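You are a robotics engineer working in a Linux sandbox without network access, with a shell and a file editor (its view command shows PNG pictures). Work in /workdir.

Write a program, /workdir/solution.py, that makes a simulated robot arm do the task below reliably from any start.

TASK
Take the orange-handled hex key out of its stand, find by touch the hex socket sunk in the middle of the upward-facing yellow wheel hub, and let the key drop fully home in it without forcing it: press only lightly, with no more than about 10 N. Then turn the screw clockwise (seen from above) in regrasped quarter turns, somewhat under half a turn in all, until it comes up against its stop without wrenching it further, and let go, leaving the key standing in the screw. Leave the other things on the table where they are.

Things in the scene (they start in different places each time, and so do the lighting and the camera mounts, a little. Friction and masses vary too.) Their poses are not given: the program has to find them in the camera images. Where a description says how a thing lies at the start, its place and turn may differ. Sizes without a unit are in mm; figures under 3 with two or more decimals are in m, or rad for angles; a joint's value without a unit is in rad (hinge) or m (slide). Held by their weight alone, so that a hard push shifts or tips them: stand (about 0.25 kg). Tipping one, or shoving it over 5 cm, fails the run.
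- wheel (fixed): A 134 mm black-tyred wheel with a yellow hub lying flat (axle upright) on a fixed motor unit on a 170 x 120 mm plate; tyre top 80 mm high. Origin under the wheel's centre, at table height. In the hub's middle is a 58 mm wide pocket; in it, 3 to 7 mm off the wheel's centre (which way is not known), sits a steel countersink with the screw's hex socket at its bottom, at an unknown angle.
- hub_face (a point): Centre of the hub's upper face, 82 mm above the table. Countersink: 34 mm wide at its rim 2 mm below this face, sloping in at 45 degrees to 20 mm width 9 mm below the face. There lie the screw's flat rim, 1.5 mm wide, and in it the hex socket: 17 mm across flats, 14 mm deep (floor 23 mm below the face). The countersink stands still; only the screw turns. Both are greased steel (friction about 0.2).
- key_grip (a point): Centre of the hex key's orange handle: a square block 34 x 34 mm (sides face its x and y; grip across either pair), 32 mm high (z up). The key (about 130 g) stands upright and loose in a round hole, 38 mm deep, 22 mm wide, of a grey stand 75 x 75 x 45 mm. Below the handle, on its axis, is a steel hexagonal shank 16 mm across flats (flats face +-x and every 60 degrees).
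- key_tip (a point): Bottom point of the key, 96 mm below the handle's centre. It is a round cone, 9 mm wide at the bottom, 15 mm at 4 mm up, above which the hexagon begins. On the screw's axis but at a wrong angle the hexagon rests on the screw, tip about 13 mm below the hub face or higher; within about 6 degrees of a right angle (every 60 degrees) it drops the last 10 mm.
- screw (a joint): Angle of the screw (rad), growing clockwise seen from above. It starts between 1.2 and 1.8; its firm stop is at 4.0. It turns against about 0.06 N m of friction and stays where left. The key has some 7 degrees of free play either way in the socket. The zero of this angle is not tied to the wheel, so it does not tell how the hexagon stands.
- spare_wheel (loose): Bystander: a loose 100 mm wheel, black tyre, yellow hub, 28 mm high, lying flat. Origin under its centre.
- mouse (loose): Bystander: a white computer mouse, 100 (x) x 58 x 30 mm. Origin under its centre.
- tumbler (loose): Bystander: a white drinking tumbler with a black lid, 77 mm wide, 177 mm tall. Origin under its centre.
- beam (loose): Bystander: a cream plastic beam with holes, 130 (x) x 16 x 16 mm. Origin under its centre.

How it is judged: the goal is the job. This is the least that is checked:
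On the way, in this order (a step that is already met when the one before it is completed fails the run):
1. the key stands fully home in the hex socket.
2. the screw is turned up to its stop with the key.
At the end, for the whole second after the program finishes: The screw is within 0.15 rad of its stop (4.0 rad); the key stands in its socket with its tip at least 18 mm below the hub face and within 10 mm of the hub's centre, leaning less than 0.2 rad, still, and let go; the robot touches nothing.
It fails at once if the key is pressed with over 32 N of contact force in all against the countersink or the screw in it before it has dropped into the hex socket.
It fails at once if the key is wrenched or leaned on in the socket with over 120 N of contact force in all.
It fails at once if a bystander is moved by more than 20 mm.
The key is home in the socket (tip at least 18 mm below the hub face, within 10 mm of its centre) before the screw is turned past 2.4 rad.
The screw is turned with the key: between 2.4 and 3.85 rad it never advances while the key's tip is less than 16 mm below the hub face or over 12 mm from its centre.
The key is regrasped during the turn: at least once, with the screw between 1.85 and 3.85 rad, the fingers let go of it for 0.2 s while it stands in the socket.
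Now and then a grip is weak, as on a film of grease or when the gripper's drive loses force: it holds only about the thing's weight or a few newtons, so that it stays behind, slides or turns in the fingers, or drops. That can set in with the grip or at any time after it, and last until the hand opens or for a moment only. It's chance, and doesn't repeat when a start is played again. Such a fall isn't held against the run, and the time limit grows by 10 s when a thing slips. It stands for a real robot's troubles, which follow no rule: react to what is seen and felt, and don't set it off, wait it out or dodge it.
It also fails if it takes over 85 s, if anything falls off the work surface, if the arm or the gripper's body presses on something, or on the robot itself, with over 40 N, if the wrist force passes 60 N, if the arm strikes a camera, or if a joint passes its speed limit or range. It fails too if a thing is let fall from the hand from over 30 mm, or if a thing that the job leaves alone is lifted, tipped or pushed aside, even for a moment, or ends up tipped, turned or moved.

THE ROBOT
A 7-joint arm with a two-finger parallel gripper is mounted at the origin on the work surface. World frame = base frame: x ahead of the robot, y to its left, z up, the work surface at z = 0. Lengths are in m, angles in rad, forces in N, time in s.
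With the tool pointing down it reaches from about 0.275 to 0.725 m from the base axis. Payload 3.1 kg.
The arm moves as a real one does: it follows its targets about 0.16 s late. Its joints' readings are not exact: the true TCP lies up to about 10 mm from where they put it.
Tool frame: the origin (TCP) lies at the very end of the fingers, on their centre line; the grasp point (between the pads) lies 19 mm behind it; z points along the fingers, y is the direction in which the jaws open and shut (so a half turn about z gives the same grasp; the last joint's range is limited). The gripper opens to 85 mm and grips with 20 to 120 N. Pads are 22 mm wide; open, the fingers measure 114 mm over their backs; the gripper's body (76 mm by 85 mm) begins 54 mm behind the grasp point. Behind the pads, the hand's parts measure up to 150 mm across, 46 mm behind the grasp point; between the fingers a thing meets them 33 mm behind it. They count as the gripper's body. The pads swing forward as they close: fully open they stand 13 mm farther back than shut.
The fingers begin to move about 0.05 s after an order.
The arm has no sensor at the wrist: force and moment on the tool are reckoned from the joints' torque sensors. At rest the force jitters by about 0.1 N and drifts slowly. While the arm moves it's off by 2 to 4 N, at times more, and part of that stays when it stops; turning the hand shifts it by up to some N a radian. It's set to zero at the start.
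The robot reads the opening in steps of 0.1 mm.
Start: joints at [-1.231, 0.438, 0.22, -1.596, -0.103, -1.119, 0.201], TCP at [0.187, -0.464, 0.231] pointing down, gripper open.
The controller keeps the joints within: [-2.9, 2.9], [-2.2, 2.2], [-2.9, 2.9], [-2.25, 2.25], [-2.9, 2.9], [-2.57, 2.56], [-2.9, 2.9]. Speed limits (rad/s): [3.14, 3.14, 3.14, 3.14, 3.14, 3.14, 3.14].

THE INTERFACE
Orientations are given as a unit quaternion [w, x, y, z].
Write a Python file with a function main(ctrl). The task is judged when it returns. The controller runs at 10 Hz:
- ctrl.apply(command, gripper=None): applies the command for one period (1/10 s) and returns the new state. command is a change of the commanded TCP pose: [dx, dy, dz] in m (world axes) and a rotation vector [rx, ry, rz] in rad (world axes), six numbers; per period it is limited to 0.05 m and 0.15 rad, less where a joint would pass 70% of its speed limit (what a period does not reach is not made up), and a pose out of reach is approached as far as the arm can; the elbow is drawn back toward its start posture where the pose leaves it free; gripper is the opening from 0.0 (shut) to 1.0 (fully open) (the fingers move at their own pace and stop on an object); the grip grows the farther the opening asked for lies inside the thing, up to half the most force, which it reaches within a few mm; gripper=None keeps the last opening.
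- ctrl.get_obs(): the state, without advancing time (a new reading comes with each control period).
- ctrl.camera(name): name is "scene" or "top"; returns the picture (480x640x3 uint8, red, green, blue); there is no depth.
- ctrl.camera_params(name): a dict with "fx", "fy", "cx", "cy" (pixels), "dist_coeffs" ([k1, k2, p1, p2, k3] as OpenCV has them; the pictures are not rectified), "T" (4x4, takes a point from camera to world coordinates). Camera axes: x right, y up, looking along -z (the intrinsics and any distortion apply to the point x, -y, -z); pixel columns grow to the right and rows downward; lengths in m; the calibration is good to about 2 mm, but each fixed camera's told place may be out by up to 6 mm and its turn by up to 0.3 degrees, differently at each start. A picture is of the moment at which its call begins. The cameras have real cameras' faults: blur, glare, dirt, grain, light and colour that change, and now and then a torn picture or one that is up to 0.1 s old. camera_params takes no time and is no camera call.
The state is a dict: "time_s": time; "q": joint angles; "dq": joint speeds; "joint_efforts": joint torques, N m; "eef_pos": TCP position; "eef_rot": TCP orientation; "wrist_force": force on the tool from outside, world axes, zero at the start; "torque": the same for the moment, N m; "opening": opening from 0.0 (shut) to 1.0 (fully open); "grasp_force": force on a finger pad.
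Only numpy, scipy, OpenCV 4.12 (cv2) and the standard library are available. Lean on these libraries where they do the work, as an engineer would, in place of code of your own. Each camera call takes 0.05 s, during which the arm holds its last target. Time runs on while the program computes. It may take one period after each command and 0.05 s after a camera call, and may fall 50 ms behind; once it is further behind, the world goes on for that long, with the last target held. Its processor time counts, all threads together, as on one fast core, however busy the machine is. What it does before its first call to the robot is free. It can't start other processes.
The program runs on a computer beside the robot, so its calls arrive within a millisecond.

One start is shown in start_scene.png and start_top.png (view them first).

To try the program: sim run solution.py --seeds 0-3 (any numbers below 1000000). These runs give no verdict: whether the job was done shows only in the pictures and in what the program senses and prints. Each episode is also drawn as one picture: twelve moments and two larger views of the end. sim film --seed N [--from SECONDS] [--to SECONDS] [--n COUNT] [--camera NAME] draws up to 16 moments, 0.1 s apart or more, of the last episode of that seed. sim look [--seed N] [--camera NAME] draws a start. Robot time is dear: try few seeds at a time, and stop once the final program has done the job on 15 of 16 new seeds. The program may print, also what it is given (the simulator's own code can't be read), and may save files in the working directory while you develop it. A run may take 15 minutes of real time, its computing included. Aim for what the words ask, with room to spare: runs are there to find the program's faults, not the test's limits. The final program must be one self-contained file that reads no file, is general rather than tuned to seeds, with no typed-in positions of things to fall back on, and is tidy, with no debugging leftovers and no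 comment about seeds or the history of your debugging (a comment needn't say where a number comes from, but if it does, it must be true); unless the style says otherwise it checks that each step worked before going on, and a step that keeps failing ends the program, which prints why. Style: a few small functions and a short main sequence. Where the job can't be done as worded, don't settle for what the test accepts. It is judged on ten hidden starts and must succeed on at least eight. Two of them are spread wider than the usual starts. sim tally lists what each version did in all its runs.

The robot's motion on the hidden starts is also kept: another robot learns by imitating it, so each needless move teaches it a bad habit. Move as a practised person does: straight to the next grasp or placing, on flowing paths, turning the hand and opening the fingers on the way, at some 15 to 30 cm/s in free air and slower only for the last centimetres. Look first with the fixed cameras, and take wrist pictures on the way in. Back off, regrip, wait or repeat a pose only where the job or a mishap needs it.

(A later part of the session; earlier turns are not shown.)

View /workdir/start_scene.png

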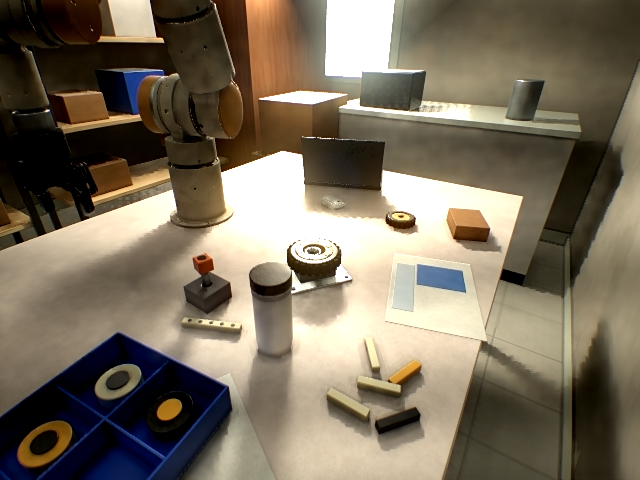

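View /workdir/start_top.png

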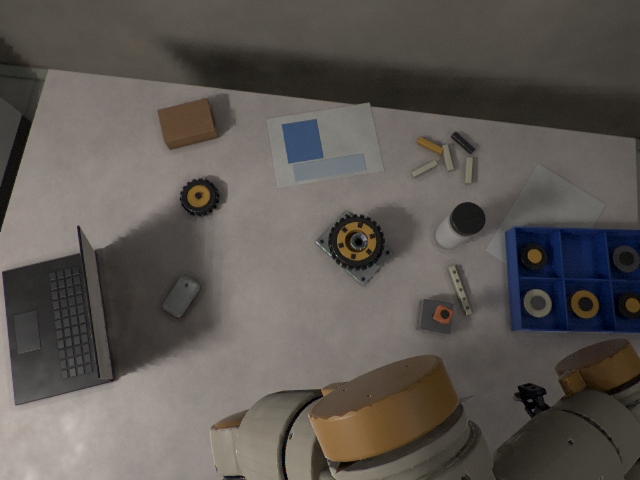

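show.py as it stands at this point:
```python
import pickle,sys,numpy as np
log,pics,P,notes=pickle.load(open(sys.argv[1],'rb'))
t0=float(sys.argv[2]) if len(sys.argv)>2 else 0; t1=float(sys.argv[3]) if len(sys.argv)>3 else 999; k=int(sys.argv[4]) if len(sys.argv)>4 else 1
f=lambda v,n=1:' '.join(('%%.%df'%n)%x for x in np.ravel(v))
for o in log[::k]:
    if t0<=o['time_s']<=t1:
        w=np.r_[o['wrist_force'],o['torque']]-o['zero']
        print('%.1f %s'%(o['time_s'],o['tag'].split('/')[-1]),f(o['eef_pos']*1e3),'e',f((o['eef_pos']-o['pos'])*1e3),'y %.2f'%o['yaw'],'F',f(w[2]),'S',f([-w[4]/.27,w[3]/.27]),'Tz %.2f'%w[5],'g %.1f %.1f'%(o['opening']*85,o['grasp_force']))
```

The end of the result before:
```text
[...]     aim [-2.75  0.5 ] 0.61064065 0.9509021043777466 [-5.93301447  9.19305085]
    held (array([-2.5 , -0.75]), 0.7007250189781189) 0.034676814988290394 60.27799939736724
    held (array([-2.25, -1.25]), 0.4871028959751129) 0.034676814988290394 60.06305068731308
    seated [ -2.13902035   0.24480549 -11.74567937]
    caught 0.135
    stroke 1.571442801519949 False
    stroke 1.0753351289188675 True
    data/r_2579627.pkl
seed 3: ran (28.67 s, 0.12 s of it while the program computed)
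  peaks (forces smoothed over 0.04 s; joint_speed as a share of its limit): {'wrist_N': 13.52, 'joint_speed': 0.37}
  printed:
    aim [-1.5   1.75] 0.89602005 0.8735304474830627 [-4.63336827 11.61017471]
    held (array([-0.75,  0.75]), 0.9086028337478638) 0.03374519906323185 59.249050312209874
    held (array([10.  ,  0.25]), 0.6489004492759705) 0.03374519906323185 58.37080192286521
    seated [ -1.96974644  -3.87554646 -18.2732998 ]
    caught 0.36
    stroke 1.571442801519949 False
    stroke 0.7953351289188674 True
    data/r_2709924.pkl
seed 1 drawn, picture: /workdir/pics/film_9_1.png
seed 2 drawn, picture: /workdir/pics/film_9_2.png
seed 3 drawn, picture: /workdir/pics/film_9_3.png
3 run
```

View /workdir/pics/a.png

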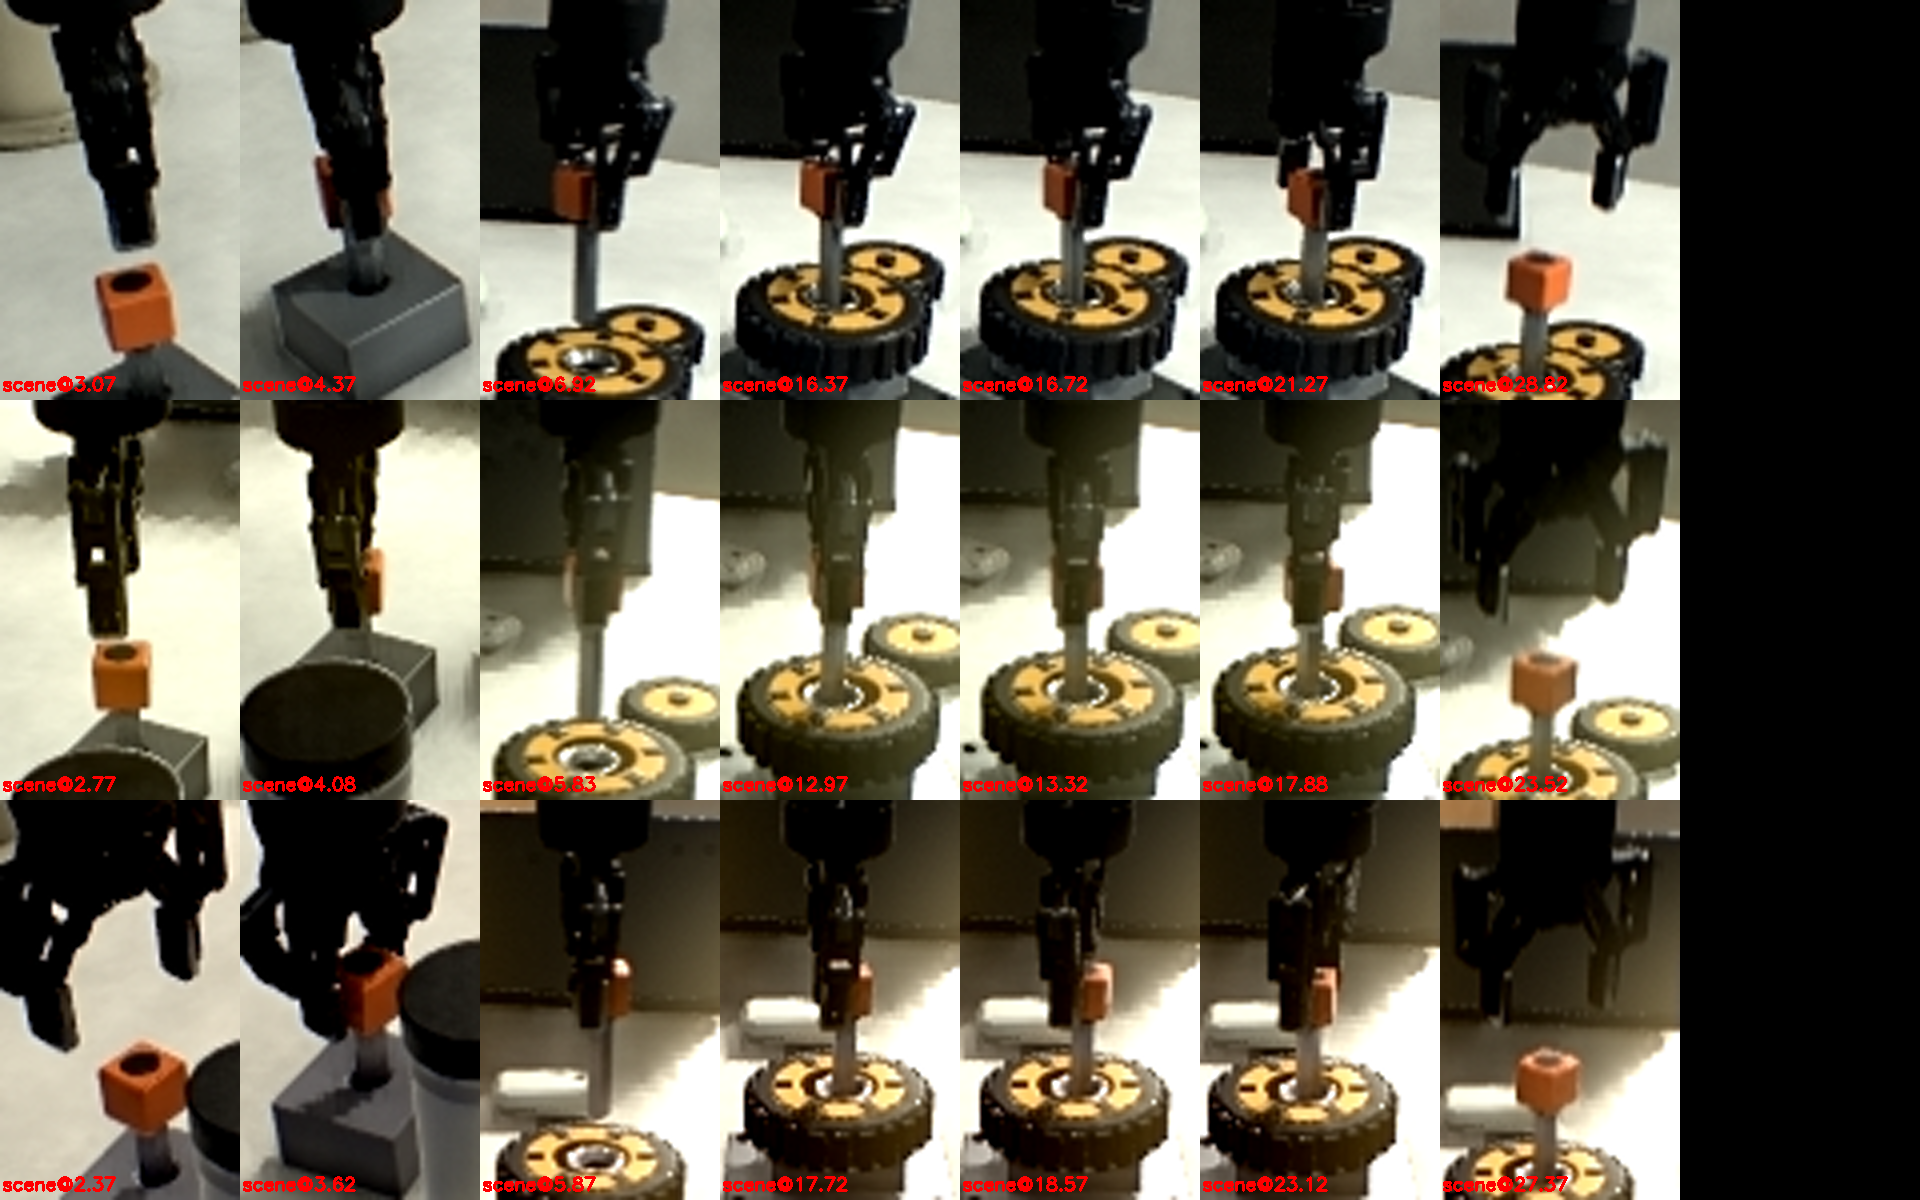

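```bash
cd /workdir; python3 show.py data/r_2465333.pkl 3.8 4.6;python3 show.py data/r_2465333.pkl 12.5 28.2; echo; python3 show.py data/r_2579627.pkl 8.5 16
```

```text
3.8 glide 430.3 -300.4 91.0 e 0.4 1.1 7.0 y 0.93 F -1.2 S -0.3 1.0 Tz 0.78 g 72.0 0.0
3.9 hold 429.9 -300.5 85.9 e 0.0 1.0 1.9 y 0.93 F 0.8 S 0.2 1.2 Tz 0.68 g 72.0 0.0
4.0 hold 429.1 -301.1 84.5 e -0.8 0.5 0.5 y 0.93 F 0.6 S 0.1 1.2 Tz 0.71 g 66.2 0.0
4.1 hold 428.2 -300.9 84.1 e -1.6 0.6 0.1 y 0.93 F -0.1 S -0.1 0.8 Tz 0.72 g 51.8 0.2
4.2 hold 429.9 -301.6 84.8 e 0.0 -0.1 0.8 y 0.93 F 12.5 S 2.1 -1.1 Tz 0.70 g 36.9 41.7
4.3 hold 430.5 -302.0 85.1 e 0.6 -0.4 1.1 y 0.93 F 7.4 S 0.4 0.4 Tz 0.72 g 35.9 60.1
4.5 glide 430.5 -301.9 85.1 e 0.6 -0.3 -3.4 y 0.93 F 4.7 S 0.5 -0.2 Tz 0.73 g 35.9 60.3
4.6 glide 430.5 -301.0 85.5 e 0.7 0.5 -14.9 y 0.93 F -1.8 S 0.3 -0.4 Tz 0.72 g 35.9 59.6
12.5 seat 621.7 128.6 151.2 e 2.8 0.7 0.3 y 0.93 F 6.9 S -0.3 0.0 Tz -0.06 g 35.8 61.4
12.6 seat 621.6 128.5 151.1 e 2.9 0.7 0.2 y 0.93 F 8.5 S -0.2 0.1 Tz -0.02 g 35.8 61.8
12.7 seat 621.5 128.5 151.0 e 3.1 0.8 -0.2 y 0.93 F 10.6 S 0.2 0.2 Tz 0.01 g 35.8 62.5
12.8 seat 621.3 128.4 150.9 e 3.2 0.8 -0.7 y 0.93 F 11.9 S 0.5 0.2 Tz 0.02 g 35.8 63.0
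12.9 seat 621.2 128.3 150.8 e 3.4 0.8 -1.2 y 0.93 F 12.9 S 1.0 0.3 Tz 0.01 g 35.8 63.6
13.0 seat 621.0 128.2 150.7 e 3.5 0.7 -1.7 y 0.93 F 13.9 S 1.5 0.2 Tz -0.02 g 35.8 64.2
13.1 seat 620.3 128.3 150.6 e 3.0 0.9 -2.3 y 0.93 F 1.6 S 1.0 1.1 Tz -0.01 g 35.8 60.7
13.2 seat 618.5 128.9 149.5 e 1.0 1.4 -3.0 y 0.93 F 1.1 S 1.4 2.2 Tz 0.04 g 35.8 60.4
13.3 seat 617.9 128.8 150.4 e 0.3 1.0 -1.7 y 0.93 F 0.6 S 0.8 2.1 Tz 0.05 g 35.8 60.0
13.4 seat 618.0 128.4 151.4 e 0.3 0.3 -0.4 y 0.93 F 0.6 S 0.6 1.5 Tz -0.01 g 35.8 59.9
13.5 seat 618.0 128.5 151.6 e 0.1 0.1 0.2 y 0.93 F 0.6 S 0.8 1.2 Tz 0.01 g 35.8 60.1
13.6 seat 617.9 128.6 151.6 e -0.1 0.0 0.5 y 0.93 F 0.2 S 0.7 1.0 Tz -0.00 g 35.8 60.4
13.7 seat 617.8 128.8 151.6 e -0.4 -0.0 0.9 y 0.93 F 0.1 S 0.6 0.7 Tz 0.02 g 35.8 60.4
13.8 seat 617.7 129.1 151.6 e -0.7 0.0 1.2 y 0.93 F -0.6 S 0.5 0.5 Tz -0.01 g 35.8 60.4
13.9 seat 617.6 129.3 151.5 e -1.0 -0.0 1.5 y 0.93 F -0.9 S 0.1 0.3 Tz 0.04 g 35.8 60.4
14.0 seat 617.8 129.6 151.5 e -0.8 0.3 1.8 y 0.93 F -1.0 S -0.0 0.1 Tz 0.03 g 35.8 60.4
14.1 seat 617.9 129.7 151.5 e -0.7 0.4 2.2 y 0.93 F -0.9 S -0.2 0.0 Tz 0.02 g 35.8 60.3
14.2 seat 618.2 129.8 151.3 e -0.4 0.5 2.4 y 0.93 F -0.7 S -0.1 -0.0 Tz 0.02 g 35.8 60.3
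14.3 seat 618.1 130.1 150.1 e -0.5 0.8 1.5 y 0.93 F -0.3 S 0.0 0.7 Tz 0.05 g 35.8 60.3
14.4 seat 618.5 130.3 149.5 e -0.1 0.7 1.2 y 0.93 F 0.1 S 0.2 0.9 Tz 0.05 g 35.8 60.3
14.5 seat 618.7 130.3 149.1 e 0.1 0.4 1.2 y 0.93 F 2.0 S -0.4 1.2 Tz 0.08 g 35.8 60.1
14.6 seat 619.0 130.5 149.0 e 0.4 0.3 1.4 y 0.93 F 4.4 S -0.7 1.2 Tz 0.07 g 35.8 60.2
14.7 seat 619.1 130.6 148.8 e 0.7 0.2 1.2 y 0.93 F 7.1 S -0.8 1.3 Tz 0.05 g 35.8 60.2
14.8 seat 619.2 130.9 148.7 e 0.8 0.1 1.0 y 0.93 F 7.0 S -0.6 1.0 Tz 0.05 g 35.8 60.4
14.9 seat 619.2 131.0 148.7 e 0.9 -0.1 0.9 y 0.93 F 6.6 S -0.3 0.7 Tz 0.10 g 35.8 60.7
15.0 seat 619.1 131.0 148.7 e 1.0 -0.3 0.9 y 0.93 F 6.3 S -0.0 0.4 Tz 0.05 g 35.8 61.0
15.1 seat 619.1 131.2 148.7 e 1.1 -0.4 0.9 y 0.93 F 6.0 S 0.3 0.1 Tz 0.05 g 35.8 61.4
15.2 seat 619.1 131.3 148.7 e 1.1 -0.6 0.9 y 0.93 F 5.5 S 0.5 -0.3 Tz 0.07 g 35.8 61.7
15.3 seat 619.0 131.4 148.7 e 1.2 -0.8 0.9 y 0.93 F 4.9 S 0.7 -0.5 Tz 0.06 g 35.8 61.9
15.4 seat 619.0 131.5 148.7 e 1.3 -0.9 0.9 y 0.93 F 4.8 S 0.9 -0.8 Tz 0.04 g 35.8 62.2
15.5 seat 618.9 131.8 148.7 e 1.3 -0.9 0.9 y 0.93 F 4.5 S 1.0 -1.3 Tz 0.01 g 35.8 62.5
15.6 seat 618.9 132.1 148.7 e 1.4 -0.8 0.9 y 0.93 F 4.2 S 0.6 -1.8 Tz 0.03 g 35.8 62.6
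15.7 hold 618.6 132.7 148.4 e 1.1 -0.3 0.5 y 0.93 F 1.7 S 0.3 -0.7 Tz 0.03 g 37.5 17.3
15.8 hold 618.6 133.1 148.5 e 1.0 0.1 0.7 y 0.93 F 1.0 S -0.3 -0.4 Tz 0.08 g 37.6 15.7
15.9 glide 618.5 133.1 148.4 e 0.9 0.1 1.6 y 0.93 F 1.2 S -0.3 -0.6 Tz 0.09 g 37.6 15.9
16.0 glide 618.9 133.3 148.4 e 1.0 0.3 3.9 y 0.93 F 3.4 S -1.0 -0.1 Tz 0.09 g 37.6 15.0
16.1 glide 619.8 133.6 147.5 e 1.6 0.5 5.7 y 0.93 F 10.5 S -0.5 -0.3 Tz -0.01 g 37.6 12.0
16.2 glide 620.9 133.7 145.7 e 2.4 0.6 6.0 y 0.93 F 8.5 S 0.8 -0.9 Tz 0.01 g 37.6 9.5
16.3 glide 620.4 133.2 142.8 e 1.8 0.1 3.8 y 0.93 F 10.5 S 1.0 -1.4 Tz 0.01 g 37.6 10.2
16.5 twist 620.5 133.1 141.0 e 2.0 -0.1 2.0 y 0.89 F -3.4 S 0.1 -0.1 Tz -0.05 g 37.6 9.6
16.6 twist 620.0 132.5 140.1 e 1.5 -0.6 1.1 y 0.84 F -5.0 S 1.8 -0.1 Tz -0.01 g 37.6 10.4
16.7 twist 619.3 131.9 139.1 e 0.5 -1.2 0.1 y 0.80 F -6.2 S 4.7 -0.7 Tz 0.07 g 37.6 12.0
16.8 twist 619.5 132.0 138.8 e -0.0 -0.9 -0.2 y 0.75 F -9.1 S 4.4 -0.8 Tz 0.03 g 37.6 11.6
16.9 twist 620.0 132.4 138.6 e -0.2 -0.5 -0.4 y 0.68 F -9.6 S 3.5 -0.5 Tz 0.06 g 37.6 10.9
17.0 twist 620.9 132.9 138.4 e 0.2 0.1 -0.6 y 0.60 F -8.9 S 2.7 0.1 Tz 0.04 g 37.6 9.6
17.1 twist 621.9 133.4 138.3 e 0.8 0.6 -0.7 y 0.52 F -8.4 S 1.8 0.7 Tz 0.13 g 37.6 8.6
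17.2 twist 622.4 133.6 138.2 e 1.1 0.7 -0.8 y 0.44 F -8.2 S 1.6 0.6 Tz 0.14 g 37.6 7.7
17.3 twist 622.6 133.5 138.2 e 1.1 0.5 -0.8 y 0.36 F -9.0 S 1.1 0.4 Tz 0.07 g 37.6 6.6
17.4 twist 622.6 133.5 138.2 e 1.1 0.5 -0.8 y 0.28 F -8.1 S 1.3 0.3 Tz 0.08 g 37.6 5.5
17.5 twist 622.8 133.5 138.2 e 1.2 0.5 -0.8 y 0.20 F -8.6 S 1.5 0.1 Tz -0.02 g 37.4 7.4
17.6 twist 622.8 133.4 138.1 e 1.1 0.4 -0.9 y 0.12 F -8.5 S 1.2 0.1 Tz 0.06 g 37.4 6.2
17.7 twist 622.8 133.5 138.0 e 1.0 0.5 -1.0 y 0.04 F -8.5 S 1.0 0.1 Tz 0.08 g 37.4 4.8
17.8 twist 622.9 133.5 138.1 e 1.2 0.5 -0.9 y -0.04 F -8.3 S 1.3 -0.0 Tz -0.00 g 37.1 7.0
17.9 twist 622.9 133.5 138.0 e 1.1 0.5 -1.0 y -0.12 F -8.7 S 0.9 -0.1 Tz -0.08 g 37.1 5.2
18.0 twist 622.9 133.5 138.0 e 1.1 0.5 -1.0 y -0.20 F -8.8 S 1.2 -0.0 Tz -0.08 g 36.7 7.0
18.1 twist 622.9 133.6 137.9 e 1.0 0.6 -1.1 y -0.28 F -8.1 S 1.0 -0.3 Tz -0.18 g 36.7 4.6
18.2 twist 622.9 133.5 137.9 e 0.9 0.6 -1.1 y -0.36 F -8.4 S 0.9 -0.2 Tz -0.27 g 36.4 5.7
18.3 twist 623.0 133.6 137.9 e 1.0 0.6 -1.1 y -0.44 F -8.6 S 1.0 -0.0 Tz -0.27 g 36.1 7.3
18.4 twist 622.8 133.6 137.8 e 0.8 0.6 -1.2 y -0.52 F -8.7 S 0.4 -0.1 Tz -0.23 g 36.1 3.4
18.5 twist 622.7 133.5 137.7 e 0.7 0.5 -1.3 y -0.58 F -8.9 S 0.5 -0.1 Tz -0.21 g 35.8 3.5
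18.6 twist 622.9 133.6 137.7 e 0.9 0.7 -1.3 y -0.63 F -9.8 S 0.5 -0.4 Tz -0.30 g 35.5 5.1
18.7 twist 623.0 133.7 137.6 e 1.1 0.8 -1.4 y -0.67 F -10.8 S 0.8 -0.3 Tz -0.32 g 35.3 7.7
18.8 twist 623.0 133.8 137.7 e 1.0 0.8 -1.3 y -0.69 F -9.9 S 0.6 -0.1 Tz -0.31 g 35.2 5.3
18.9 twist 623.0 133.7 137.6 e 1.0 0.7 -1.4 y -0.71 F -10.0 S 0.7 -0.8 Tz -0.36 g 35.0 7.6
19.0 twist 622.0 133.9 137.5 e 0.1 1.0 -1.5 y -0.73 F -9.5 S 0.4 -1.3 Tz -0.40 g 34.9 3.3
19.1 twist 621.4 135.2 137.3 e -0.6 2.3 -1.7 y -0.75 F -8.2 S -0.9 -3.7 Tz -0.40 g 34.7 8.3
19.2 twist 621.9 135.2 137.3 e -0.0 2.9 -1.7 y -0.77 F -3.8 S -2.0 -3.3 Tz -0.41 g 34.7 9.1
19.3 hold 621.6 135.6 136.9 e -0.3 3.3 -2.1 y -0.77 F -10.1 S -0.7 0.5 Tz -0.40 g 40.6 0.0
19.4 hold 620.8 135.4 136.8 e -1.0 3.1 -2.2 y -0.77 F -10.8 S -0.9 0.7 Tz -0.42 g 55.2 0.0
19.5 glide 621.3 133.9 138.0 e -0.6 1.6 -1.0 y -0.76 F -10.2 S -0.9 0.4 Tz -0.48 g 69.6 0.0
19.6 glide 621.4 133.1 138.8 e -0.4 0.8 -0.2 y -0.71 F -10.1 S -1.0 0.5 Tz -0.46 g 72.0 0.0
19.7 glide 621.2 132.7 139.0 e -0.7 0.4 -0.0 y -0.65 F -10.7 S -1.0 0.7 Tz -0.49 g 72.0 0.0
19.8 glide 620.8 132.5 139.1 e -1.1 0.2 0.1 y -0.56 F -10.4 S -0.9 0.6 Tz -0.43 g 72.0 0.0
19.9 glide 620.8 132.4 139.1 e -1.0 0.1 0.1 y -0.45 F -9.8 S -0.8 0.6 Tz -0.37 g 72.0 0.0
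20.0 glide 620.9 132.3 139.1 e -1.0 0.0 0.1 y -0.34 F -10.7 S -1.1 0.8 Tz -0.33 g 72.0 0.0
20.1 glide 620.9 132.2 139.2 e -1.0 -0.1 0.2 y -0.21 F -10.2 S -0.8 0.7 Tz -0.22 g 72.0 0.0
20.2 glide 620.9 132.1 139.2 e -1.0 -0.2 0.2 y -0.07 F -10.8 S -1.1 0.9 Tz -0.30 g 72.0 0.0
20.3 glide 620.9 132.0 139.2 e -1.0 -0.3 0.2 y 0.06 F -11.3 S -1.2 1.0 Tz -0.17 g 72.0 0.0
20.4 glide 620.9 131.9 139.3 e -0.9 -0.4 0.3 y 0.20 F -11.1 S -1.1 1.0 Tz -0.14 g 72.0 0.0
20.5 glide 621.0 131.8 139.3 e -0.9 -0.5 0.3 y 0.33 F -9.1 S -0.7 0.9 Tz -0.05 g 72.0 0.0
20.6 glide 621.0 131.7 139.4 e -0.8 -0.6 0.4 y 0.45 F -10.4 S -1.0 1.0 Tz -0.11 g 72.0 0.0
20.7 glide 621.2 131.6 139.4 e -0.7 -0.7 0.4 y 0.56 F -9.4 S -0.7 1.2 Tz -0.03 g 72.0 0.0
20.8 glide 621.4 131.6 139.5 e -0.5 -0.7 0.5 y 0.65 F -10.9 S -1.2 1.1 Tz -0.04 g 72.0 0.0
20.9 glide 621.5 131.6 139.5 e -0.4 -0.7 0.5 y 0.72 F -10.6 S -1.2 1.1 Tz 0.03 g 72.0 0.0
21.0 glide 621.7 131.6 139.5 e -0.2 -0.7 0.5 y 0.77 F -10.2 S -1.0 1.1 Tz -0.03 g 72.0 0.0
21.1 glide 621.7 131.6 139.5 e -0.1 -0.7 0.5 y 0.80 F -10.4 S -1.2 1.1 Tz -0.02 g 72.0 0.0
21.2 glide 621.8 131.5 139.5 e -0.1 -0.8 0.5 y 0.80 F -10.6 S -1.2 1.1 Tz -0.08 g 72.0 0.0
21.4 hold 621.8 131.6 139.5 e -0.1 -0.8 0.5 y 0.80 F 0.5 S 0.1 0.3 Tz 0.11 g 66.2 0.0
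21.5 hold 621.7 129.1 139.5 e -0.2 -3.3 0.5 y 0.80 F 1.1 S 0.3 0.2 Tz 0.15 g 51.8 0.1
21.6 hold 621.6 128.5 139.9 e -0.2 -3.8 0.9 y 0.80 F 2.4 S 1.7 -4.0 Tz 0.11 g 37.3 23.0
21.7 twist 622.7 128.8 141.0 e 0.6 -2.9 2.0 y 0.75 F -1.4 S 1.9 -4.4 Tz 0.09 g 36.6 33.1
21.8 twist 623.3 129.4 142.1 e 0.8 -1.6 3.1 y 0.68 F -1.0 S 2.0 -5.2 Tz 0.06 g 36.6 34.0
21.9 twist 623.4 129.3 142.1 e 0.7 -0.8 3.1 y 0.60 F 0.0 S 1.5 -4.4 Tz 0.15 g 36.6 33.6
22.0 twist 623.7 129.3 142.0 e 0.6 -0.1 3.0 y 0.54 F -0.9 S 0.8 -3.4 Tz 0.15 g 36.6 33.1
22.1 twist 623.9 129.4 141.9 e 0.7 0.5 2.9 y 0.50 F 1.1 S 1.1 -2.0 Tz 0.13 g 36.6 32.3
22.2 twist 624.0 129.4 141.9 e 0.7 0.8 2.9 y 0.47 F 0.9 S 0.8 -1.2 Tz 0.15 g 36.6 31.7
22.3 twist 624.1 129.5 141.9 e 0.8 0.9 2.9 y 0.44 F 1.2 S 0.8 -0.6 Tz 0.09 g 36.6 31.4
22.4 twist 624.3 129.5 141.8 e 1.0 1.0 2.8 y 0.42 F 4.6 S 0.8 0.0 Tz 0.15 g 36.6 31.2
22.5 twist 624.3 129.5 141.0 e 0.9 1.0 2.0 y 0.40 F 5.2 S 0.9 0.5 Tz 0.12 g 36.6 30.8
22.6 twist 624.0 129.5 140.2 e 0.6 1.0 1.2 y 0.38 F 5.9 S 1.2 0.9 Tz 0.17 g 36.6 30.6
22.7 twist 624.1 129.5 140.0 e 0.6 0.9 1.0 y 0.36 F 7.1 S 1.1 1.4 Tz 0.18 g 36.6 30.4
22.8 twist 624.3 129.7 140.0 e 0.7 0.9 1.0 y 0.34 F 7.0 S 1.1 1.3 Tz 0.10 g 36.6 30.4
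22.9 twist 624.4 129.8 140.0 e 0.7 0.9 1.0 y 0.32 F 7.4 S 1.2 1.2 Tz 0.14 g 36.6 30.5
23.0 twist 624.7 129.9 140.0 e 0.8 0.9 1.0 y 0.30 F 7.3 S 1.0 1.0 Tz 0.17 g 36.6 30.6
23.1 twist 624.9 130.0 140.0 e 1.0 0.9 1.0 y 0.28 F 8.0 S 1.1 0.9 Tz 0.20 g 36.6 30.7
23.2 twist 625.1 130.1 140.0 e 1.1 1.0 1.0 y 0.26 F 7.1 S 0.9 0.7 Tz 0.13 g 36.6 30.8
23.3 twist 625.3 130.2 140.0 e 1.3 1.1 1.0 y 0.24 F 7.0 S 0.9 0.5 Tz 0.10 g 36.6 30.9
23.4 twist 625.4 130.3 140.0 e 1.4 1.1 1.0 y 0.22 F 7.2 S 1.0 0.5 Tz 0.05 g 36.6 30.9
23.5 twist 625.5 130.3 140.0 e 1.5 1.2 1.0 y 0.20 F 7.1 S 1.0 0.6 Tz 0.13 g 36.6 30.8
23.6 twist 625.7 130.4 140.0 e 1.6 1.2 1.0 y 0.18 F 6.6 S 1.1 0.7 Tz 0.14 g 36.6 30.8
23.7 twist 625.8 130.5 140.0 e 1.6 1.2 1.0 y 0.16 F 6.6 S 1.1 0.6 Tz 0.11 g 36.6 30.7
23.8 twist 625.9 130.6 140.0 e 1.7 1.3 1.0 y 0.14 F 6.3 S 1.0 0.5 Tz 0.05 g 36.6 30.7
23.9 twist 626.1 130.6 140.0 e 1.8 1.3 1.0 y 0.12 F 6.6 S 1.2 0.4 Tz 0.02 g 36.6 30.7
24.0 twist 626.2 130.7 140.0 e 1.8 1.3 1.0 y 0.10 F 6.3 S 1.2 0.5 Tz 0.09 g 36.6 30.7
24.1 twist 626.4 130.7 139.9 e 1.9 1.4 0.9 y 0.08 F 5.9 S 1.0 0.5 Tz -0.00 g 36.6 30.7
24.2 twist 626.5 130.8 140.0 e 2.0 1.4 1.0 y 0.06 F 7.6 S 1.4 0.3 Tz 0.05 g 36.6 30.7
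24.3 twist 626.6 130.8 140.0 e 2.0 1.4 1.0 y 0.04 F 7.4 S 1.5 0.3 Tz 0.04 g 36.6 30.7
24.4 twist 626.8 130.9 140.0 e 2.1 1.5 1.0 y 0.02 F 6.4 S 1.0 0.3 Tz 0.06 g 36.6 30.7
24.5 twist 627.0 130.9 139.9 e 2.3 1.5 0.9 y 0.00 F 6.3 S 0.9 0.2 Tz 0.01 g 36.6 30.8
24.6 twist 627.2 131.0 140.0 e 2.5 1.5 1.0 y -0.02 F 6.6 S 1.2 0.2 Tz 0.05 g 36.6 30.8
24.7 twist 627.3 131.0 140.0 e 2.5 1.5 1.0 y -0.04 F 6.6 S 1.4 0.2 Tz 0.04 g 36.6 30.8
24.8 twist 627.4 131.0 140.0 e 2.5 1.6 1.0 y -0.06 F 6.8 S 1.5 0.1 Tz 0.01 g 36.6 30.7
24.9 twist 627.6 131.1 140.0 e 2.6 1.6 1.0 y -0.08 F 7.1 S 1.5 -0.1 Tz -0.07 g 36.6 30.7
25.0 twist 627.8 131.1 140.0 e 2.6 1.6 1.0 y -0.10 F 6.1 S 1.1 0.1 Tz 0.03 g 36.6 30.8
25.1 twist 628.0 131.1 140.0 e 2.8 1.6 1.0 y -0.12 F 6.6 S 1.1 -0.1 Tz -0.02 g 36.6 30.9
25.2 twist 628.2 131.1 140.0 e 2.9 1.6 1.0 y -0.14 F 7.7 S 1.6 -0.2 Tz 0.01 g 36.6 30.9
25.3 twist 628.2 131.2 140.0 e 2.9 1.7 1.0 y -0.16 F 6.9 S 1.7 0.1 Tz 0.01 g 36.6 30.7
25.4 twist 628.3 131.2 140.0 e 2.7 1.7 1.0 y -0.18 F 5.7 S 1.4 0.2 Tz 0.01 g 36.6 30.5
25.5 twist 628.4 131.2 139.9 e 2.8 1.7 0.9 y -0.20 F 6.4 S 1.7 0.1 Tz -0.02 g 36.6 30.5
25.6 twist 628.6 131.2 139.9 e 2.8 1.7 0.9 y -0.22 F 6.1 S 1.6 0.1 Tz -0.05 g 36.6 30.4
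25.7 twist 628.7 131.2 139.9 e 2.8 1.7 0.9 y -0.24 F 6.2 S 1.8 0.1 Tz -0.03 g 36.6 30.4
25.8 twist 628.9 131.2 140.0 e 2.8 1.7 1.0 y -0.26 F 6.4 S 1.9 0.1 Tz -0.03 g 36.6 30.4
25.9 twist 629.1 131.2 139.9 e 2.7 1.7 0.9 y -0.28 F 6.1 S 1.7 0.1 Tz -0.04 g 36.6 30.3
26.0 twist 629.3 131.2 139.9 e 2.8 1.7 0.9 y -0.30 F 6.2 S 1.9 0.0 Tz -0.05 g 36.6 30.3
26.1 twist 629.4 131.2 139.9 e 2.7 1.7 0.9 y -0.32 F 6.0 S 1.7 -0.1 Tz -0.15 g 36.6 30.3
26.2 twist 629.6 131.2 139.9 e 2.8 1.7 0.9 y -0.34 F 6.0 S 1.6 0.0 Tz -0.15 g 36.6 30.3
26.3 twist 629.8 131.2 139.9 e 2.8 1.7 0.9 y -0.36 F 6.1 S 1.7 -0.1 Tz -0.11 g 36.6 30.3
26.4 twist 629.9 131.2 139.9 e 2.8 1.7 0.9 y -0.38 F 5.9 S 1.8 -0.0 Tz -0.08 g 36.6 30.3
26.5 twist 630.1 131.1 139.9 e 2.8 1.6 0.9 y -0.40 F 5.7 S 1.7 -0.2 Tz -0.19 g 36.6 30.3
26.6 twist 630.3 131.2 139.9 e 2.8 1.7 0.9 y -0.42 F 5.8 S 1.8 -0.2 Tz -0.16 g 36.6 30.3
26.7 twist 630.4 131.1 139.9 e 2.8 1.6 0.9 y -0.44 F 6.7 S 2.0 -0.4 Tz -0.17 g 36.6 30.3
26.8 twist 630.6 131.1 139.9 e 2.7 1.7 0.9 y -0.46 F 7.0 S 2.0 -0.5 Tz -0.22 g 36.6 30.3
26.9 twist 630.8 131.0 139.9 e 2.7 1.7 0.9 y -0.48 F 6.8 S 2.0 -0.5 Tz -0.20 g 36.6 30.3
27.0 twist 631.0 131.0 139.9 e 2.7 1.7 0.9 y -0.50 F 5.3 S 1.6 -0.2 Tz -0.22 g 36.6 30.3
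27.1 twist 631.2 130.9 139.9 e 2.8 1.6 0.9 y -0.52 F 6.6 S 1.8 -0.4 Tz -0.19 g 36.6 30.3
27.2 twist 631.4 130.8 139.9 e 2.8 1.5 0.9 y -0.54 F 6.2 S 1.9 -0.8 Tz -0.20 g 36.6 31.1
27.3 twist 631.6 130.7 140.0 e 2.8 1.5 1.0 y -0.56 F 5.1 S 1.9 -0.7 Tz -0.09 g 36.6 31.8
27.4 twist 631.9 130.5 139.9 e 2.8 1.4 0.9 y -0.58 F 5.5 S 2.2 -1.0 Tz -0.08 g 36.6 32.2
27.5 twist 632.1 130.3 140.0 e 2.8 1.3 1.0 y -0.60 F 5.1 S 2.2 -1.2 Tz -0.06 g 36.6 32.6
27.6 twist 632.4 130.1 140.0 e 2.8 1.2 1.0 y -0.62 F 5.7 S 2.5 -1.5 Tz 0.00 g 36.6 33.3
27.7 twist 632.7 129.8 140.0 e 2.7 1.2 1.0 y -0.64 F 6.3 S 2.6 -2.0 Tz 0.03 g 36.6 33.8
27.8 twist 632.9 129.7 140.0 e 2.6 1.3 1.0 y -0.66 F 6.7 S 2.6 -2.3 Tz 0.09 g 36.6 34.4
27.9 twist 633.1 129.5 139.9 e 2.4 1.5 0.9 y -0.68 F 6.3 S 2.4 -2.5 Tz 0.15 g 36.6 34.6
28.0 hold 632.4 129.6 139.3 e 1.7 1.6 0.3 y -0.68 F 0.9 S 0.6 -0.9 Tz -0.26 g 42.5 0.2
28.1 hold 631.3 129.8 138.9 e 0.6 1.8 -0.1 y -0.68 F 0.9 S 0.4 -0.5 Tz -0.29 g 57.1 0.0
28.2 glide 630.7 130.1 138.7 e -0.1 2.1 -4.4 y -0.68 F 0.3 S 0.4 -0.7 Tz -0.28 g 71.0 0.0

8.5 seat 606.3 61.6 155.8 e 0.2 0.4 0.8 y 0.55 F -0.2 S -0.1 0.1 Tz 0.02 g 34.7 60.1
8.6 seat 606.3 61.6 155.4 e 0.2 0.4 0.8 y 0.55 F 0.0 S -0.0 0.1 Tz -0.00 g 34.7 60.1
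8.7 seat 606.3 61.6 155.1 e 0.2 0.4 0.8 y 0.55 F -0.4 S -0.0 0.1 Tz 0.01 g 34.7 60.1
8.8 seat 606.4 61.5 154.8 e 0.2 0.4 0.8 y 0.55 F -0.1 S -0.1 0.1 Tz 0.04 g 34.7 60.1
8.9 seat 606.3 61.6 154.4 e 0.2 0.4 0.8 y 0.55 F -0.3 S -0.1 0.1 Tz 0.07 g 34.7 60.1
9.0 seat 606.4 61.6 154.1 e 0.2 0.4 0.8 y 0.55 F -0.1 S -0.2 0.0 Tz 0.02 g 34.7 60.1
9.1 seat 606.3 61.6 153.7 e 0.2 0.4 0.8 y 0.55 F -0.1 S -0.1 0.0 Tz 0.01 g 34.7 60.1
9.2 seat 606.3 61.6 153.4 e 0.2 0.5 0.8 y 0.55 F -0.3 S 0.0 0.1 Tz -0.02 g 34.7 60.1
9.3 seat 606.3 61.6 153.0 e 0.2 0.4 0.8 y 0.55 F 0.0 S -0.0 0.0 Tz -0.01 g 34.7 60.1
9.4 seat 606.3 61.6 152.7 e 0.2 0.4 0.8 y 0.55 F 0.2 S 0.1 0.0 Tz -0.01 g 34.7 60.1
9.5 seat 606.3 61.5 152.3 e 0.2 0.4 0.8 y 0.55 F 0.2 S 0.0 0.0 Tz -0.06 g 34.7 60.1
9.6 seat 606.3 61.6 152.0 e 0.2 0.4 0.8 y 0.55 F 0.8 S 0.2 -0.2 Tz -0.04 g 34.7 60.1
9.7 seat 606.3 61.6 151.6 e 0.2 0.4 0.8 y 0.55 F 0.5 S 0.1 -0.2 Tz -0.00 g 34.7 60.1
9.8 seat 606.3 61.6 151.3 e 0.2 0.4 0.8 y 0.55 F 0.4 S 0.1 -0.1 Tz -0.02 g 34.7 60.1
9.9 seat 606.3 61.5 150.9 e 0.2 0.4 0.8 y 0.55 F -0.5 S -0.0 0.1 Tz -0.03 g 34.7 60.1
10.0 seat 606.3 61.6 150.5 e 0.2 0.4 0.8 y 0.55 F -0.0 S 0.0 -0.0 Tz 0.00 g 34.7 60.1
10.1 seat 606.3 61.6 150.2 e 0.2 0.4 0.8 y 0.55 F -0.4 S -0.1 0.1 Tz 0.02 g 34.7 60.1
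10.2 seat 606.3 61.5 149.8 e 0.2 0.4 0.8 y 0.55 F -0.4 S -0.1 0.1 Tz 0.02 g 34.7 60.1
10.3 seat 606.4 61.6 149.5 e 0.2 0.4 0.8 y 0.55 F -0.6 S -0.1 0.1 Tz 0.01 g 34.7 60.1
10.4 seat 606.3 61.6 149.2 e 0.2 0.4 0.8 y 0.55 F -0.1 S -0.2 0.1 Tz 0.01 g 34.7 60.1
10.5 seat 606.3 61.6 148.8 e 0.1 0.4 0.8 y 0.55 F 0.0 S -0.4 0.2 Tz -0.01 g 34.7 60.1
10.6 seat 606.3 61.6 148.5 e 0.1 0.4 0.9 y 0.55 F 0.5 S -0.7 0.2 Tz -0.01 g 34.7 59.9
10.7 seat 606.2 61.6 148.2 e 0.1 0.4 0.9 y 0.55 F 1.1 S -1.1 0.1 Tz 0.04 g 34.7 59.8
10.8 seat 606.3 61.6 148.0 e 0.5 0.4 1.0 y 0.55 F 2.9 S -1.6 0.3 Tz 0.02 g 34.7 59.6
10.9 seat 606.5 61.7 147.9 e 0.9 0.4 1.2 y 0.55 F 3.8 S -2.3 0.5 Tz -0.01 g 34.7 59.4
11.0 seat 606.7 61.7 147.9 e 1.4 0.4 1.3 y 0.55 F 4.5 S -2.7 0.5 Tz -0.02 g 34.7 59.2
11.1 seat 606.8 61.8 147.9 e 1.9 0.4 1.3 y 0.55 F 5.0 S -3.2 0.2 Tz 0.01 g 34.7 59.1
11.2 seat 606.8 61.8 147.8 e 2.1 0.4 1.2 y 0.55 F 7.1 S -3.0 0.2 Tz 0.02 g 34.7 59.2
11.3 seat 606.4 61.7 147.6 e 2.0 0.3 0.9 y 0.55 F 11.2 S -2.6 0.0 Tz -0.00 g 34.7 59.9
11.4 seat 606.2 61.6 147.5 e 2.2 0.2 0.4 y 0.55 F 12.5 S -2.5 -0.1 Tz -0.02 g 34.7 60.2
11.5 seat 606.0 61.6 147.4 e 2.3 0.1 -0.1 y 0.55 F 12.9 S -2.1 -0.1 Tz -0.01 g 34.7 60.6
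11.6 seat 605.8 61.5 147.3 e 2.3 0.1 -0.6 y 0.55 F 13.5 S -1.6 -0.3 Tz -0.00 g 34.7 61.0
11.7 seat 605.5 61.5 147.3 e 2.4 -0.0 -1.1 y 0.55 F 14.2 S -1.1 -0.4 Tz -0.00 g 34.7 61.4
11.8 seat 605.3 61.4 147.2 e 2.4 -0.1 -1.6 y 0.55 F 15.1 S -0.8 -0.7 Tz 0.04 g 34.7 61.8
11.9 seat 605.1 61.4 147.1 e 2.5 -0.2 -2.0 y 0.55 F 15.8 S -0.2 -0.9 Tz 0.02 g 34.7 62.2
12.0 seat 604.8 61.4 147.1 e 2.5 -0.2 -2.4 y 0.55 F 13.4 S 0.5 -1.2 Tz 0.05 g 34.7 62.4
12.1 seat 604.4 61.4 147.2 e 2.4 -0.2 -2.8 y 0.55 F 8.9 S 1.4 -1.3 Tz 0.07 g 34.7 62.6
12.2 seat 604.0 61.4 147.3 e 2.3 -0.2 -3.0 y 0.55 F 6.4 S 2.0 -1.3 Tz 0.08 g 34.7 62.6
12.3 hold 602.7 61.9 146.8 e 1.1 0.3 -3.4 y 0.55 F 0.1 S 0.9 -1.0 Tz 0.08 g 36.3 12.5
12.4 hold 602.0 61.9 147.4 e 0.3 0.3 -2.8 y 0.55 F -0.0 S 0.1 -0.7 Tz 0.06 g 36.4 10.8
12.5 glide 602.1 62.6 148.7 e 0.4 1.0 -0.3 y 0.55 F -0.3 S -0.1 0.2 Tz 0.04 g 36.4 9.9
12.6 glide 602.0 62.4 149.0 e 0.2 0.7 2.9 y 0.55 F 0.2 S 0.2 0.0 Tz 0.01 g 36.4 10.0
12.7 glide 601.9 62.3 148.3 e -0.0 0.4 5.6 y 0.55 F 0.3 S 0.1 -0.1 Tz 0.03 g 36.4 10.0
12.8 glide 602.9 62.6 147.6 e 0.9 0.7 7.7 y 0.55 F 1.9 S -0.0 -0.1 Tz -0.05 g 36.4 9.8
12.9 glide 603.3 62.7 145.5 e 1.3 0.7 6.5 y 0.55 F 11.8 S -0.2 -1.0 Tz -0.01 g 36.4 12.6
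13.1 twist 603.5 62.6 142.6 e 1.5 0.7 3.6 y 0.51 F 2.2 S -0.1 0.9 Tz 0.11 g 36.4 11.2
13.2 twist 603.1 61.5 141.9 e 1.1 -0.4 2.9 y 0.46 F -0.7 S 1.7 -0.1 Tz 0.05 g 36.4 4.6
13.3 twist 601.1 60.9 140.3 e -1.1 -1.0 1.3 y 0.42 F -2.6 S 0.9 -0.2 Tz 0.14 g 36.4 4.4
13.4 twist 601.5 61.1 140.3 e -0.7 -0.8 1.3 y 0.37 F -4.8 S 1.0 0.3 Tz 0.04 g 36.2 6.4
13.5 twist 601.6 61.4 140.3 e -0.6 -0.5 1.3 y 0.30 F -3.4 S 1.1 0.3 Tz 0.07 g 36.2 6.1
13.6 twist 601.7 61.5 140.2 e -0.5 -0.4 1.2 y 0.22 F -5.2 S 0.9 0.8 Tz 0.22 g 36.2 4.9
13.7 twist 602.0 61.6 140.2 e -0.3 -0.4 1.2 y 0.14 F -6.0 S 1.2 1.1 Tz 0.06 g 35.9 6.9
13.8 twist 602.2 61.9 140.1 e -0.2 -0.1 1.1 y 0.06 F -5.5 S 1.1 1.0 Tz 0.16 g 35.9 5.7
13.9 twist 602.6 62.1 140.0 e 0.1 -0.1 1.0 y -0.02 F -6.0 S 1.3 1.2 Tz 0.13 g 35.7 8.3
14.0 twist 603.0 62.5 140.0 e 0.4 0.2 1.0 y -0.10 F -5.1 S 1.5 1.3 Tz 0.03 g 35.6 7.6
14.1 twist 603.4 62.7 139.9 e 0.6 0.3 0.9 y -0.18 F -5.6 S 1.3 1.0 Tz 0.09 g 35.6 5.9
14.2 twist 603.9 62.8 139.9 e 0.9 0.3 0.9 y -0.26 F -6.4 S 1.2 0.9 Tz 0.07 g 35.4 8.8
14.3 twist 604.1 63.2 139.8 e 1.1 0.6 0.8 y -0.34 F -6.7 S 1.6 1.2 Tz 0.10 g 35.4 8.1
14.4 twist 604.1 63.2 139.7 e 0.9 0.5 0.7 y -0.42 F -8.1 S 1.6 1.0 Tz 0.10 g 35.3 4.9
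14.5 twist 604.1 63.1 139.6 e 0.7 0.3 0.6 y -0.50 F -8.2 S 1.4 0.9 Tz 0.06 g 35.0 6.2
14.6 twist 604.4 63.4 139.5 e 0.9 0.5 0.5 y -0.58 F -8.0 S 1.5 1.0 Tz 0.13 g 35.0 5.2
14.7 twist 604.4 63.5 139.5 e 0.8 0.5 0.5 y -0.66 F -9.6 S 1.9 1.3 Tz 0.15 g 34.7 7.0
14.8 twist 604.6 63.7 139.4 e 0.7 0.5 0.4 y -0.74 F -8.7 S 1.8 1.3 Tz 0.16 g 34.7 5.0
14.9 twist 604.6 63.7 139.3 e 0.5 0.4 0.3 y -0.82 F -9.9 S 1.8 1.0 Tz 0.09 g 34.4 6.5
15.0 twist 605.0 64.0 139.3 e 0.7 0.5 0.3 y -0.90 F -8.8 S 2.0 1.3 Tz 0.10 g 34.4 5.7
15.1 twist 605.1 64.0 139.3 e 0.6 0.4 0.3 y -0.97 F -9.2 S 2.0 1.2 Tz 0.08 g 34.2 8.2
15.2 twist 605.5 64.3 139.3 e 0.8 0.6 0.3 y -1.01 F -8.4 S 2.0 1.3 Tz 0.14 g 34.2 7.8
15.3 twist 605.7 64.4 139.3 e 0.7 0.5 0.3 y -1.05 F -7.7 S 1.8 1.0 Tz 0.09 g 34.2 6.3
15.4 twist 605.7 64.4 139.2 e 0.5 0.4 0.2 y -1.08 F -8.1 S 0.9 0.8 Tz 0.14 g 34.1 3.7
15.5 twist 605.5 64.4 139.2 e 0.3 0.3 0.2 y -1.10 F -9.5 S 1.7 0.7 Tz 0.08 g 33.8 8.2
15.6 twist 605.3 64.9 139.2 e -0.2 0.8 0.2 y -1.12 F -9.9 S 2.8 -0.0 Tz 0.12 g 33.8 6.8
15.7 twist 604.5 67.0 138.8 e -1.3 2.8 -0.2 y -1.14 F -8.8 S 1.1 0.1 Tz 0.21 g 33.7 5.6
15.8 twist 604.7 67.3 138.7 e -1.1 3.2 -0.3 y -1.16 F -6.0 S -0.3 1.3 Tz 0.04 g 33.7 11.4
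15.9 hold 605.1 66.8 138.2 e -0.7 2.7 -0.8 y -1.16 F -9.7 S 0.1 1.1 Tz -0.03 g 39.6 0.0
```

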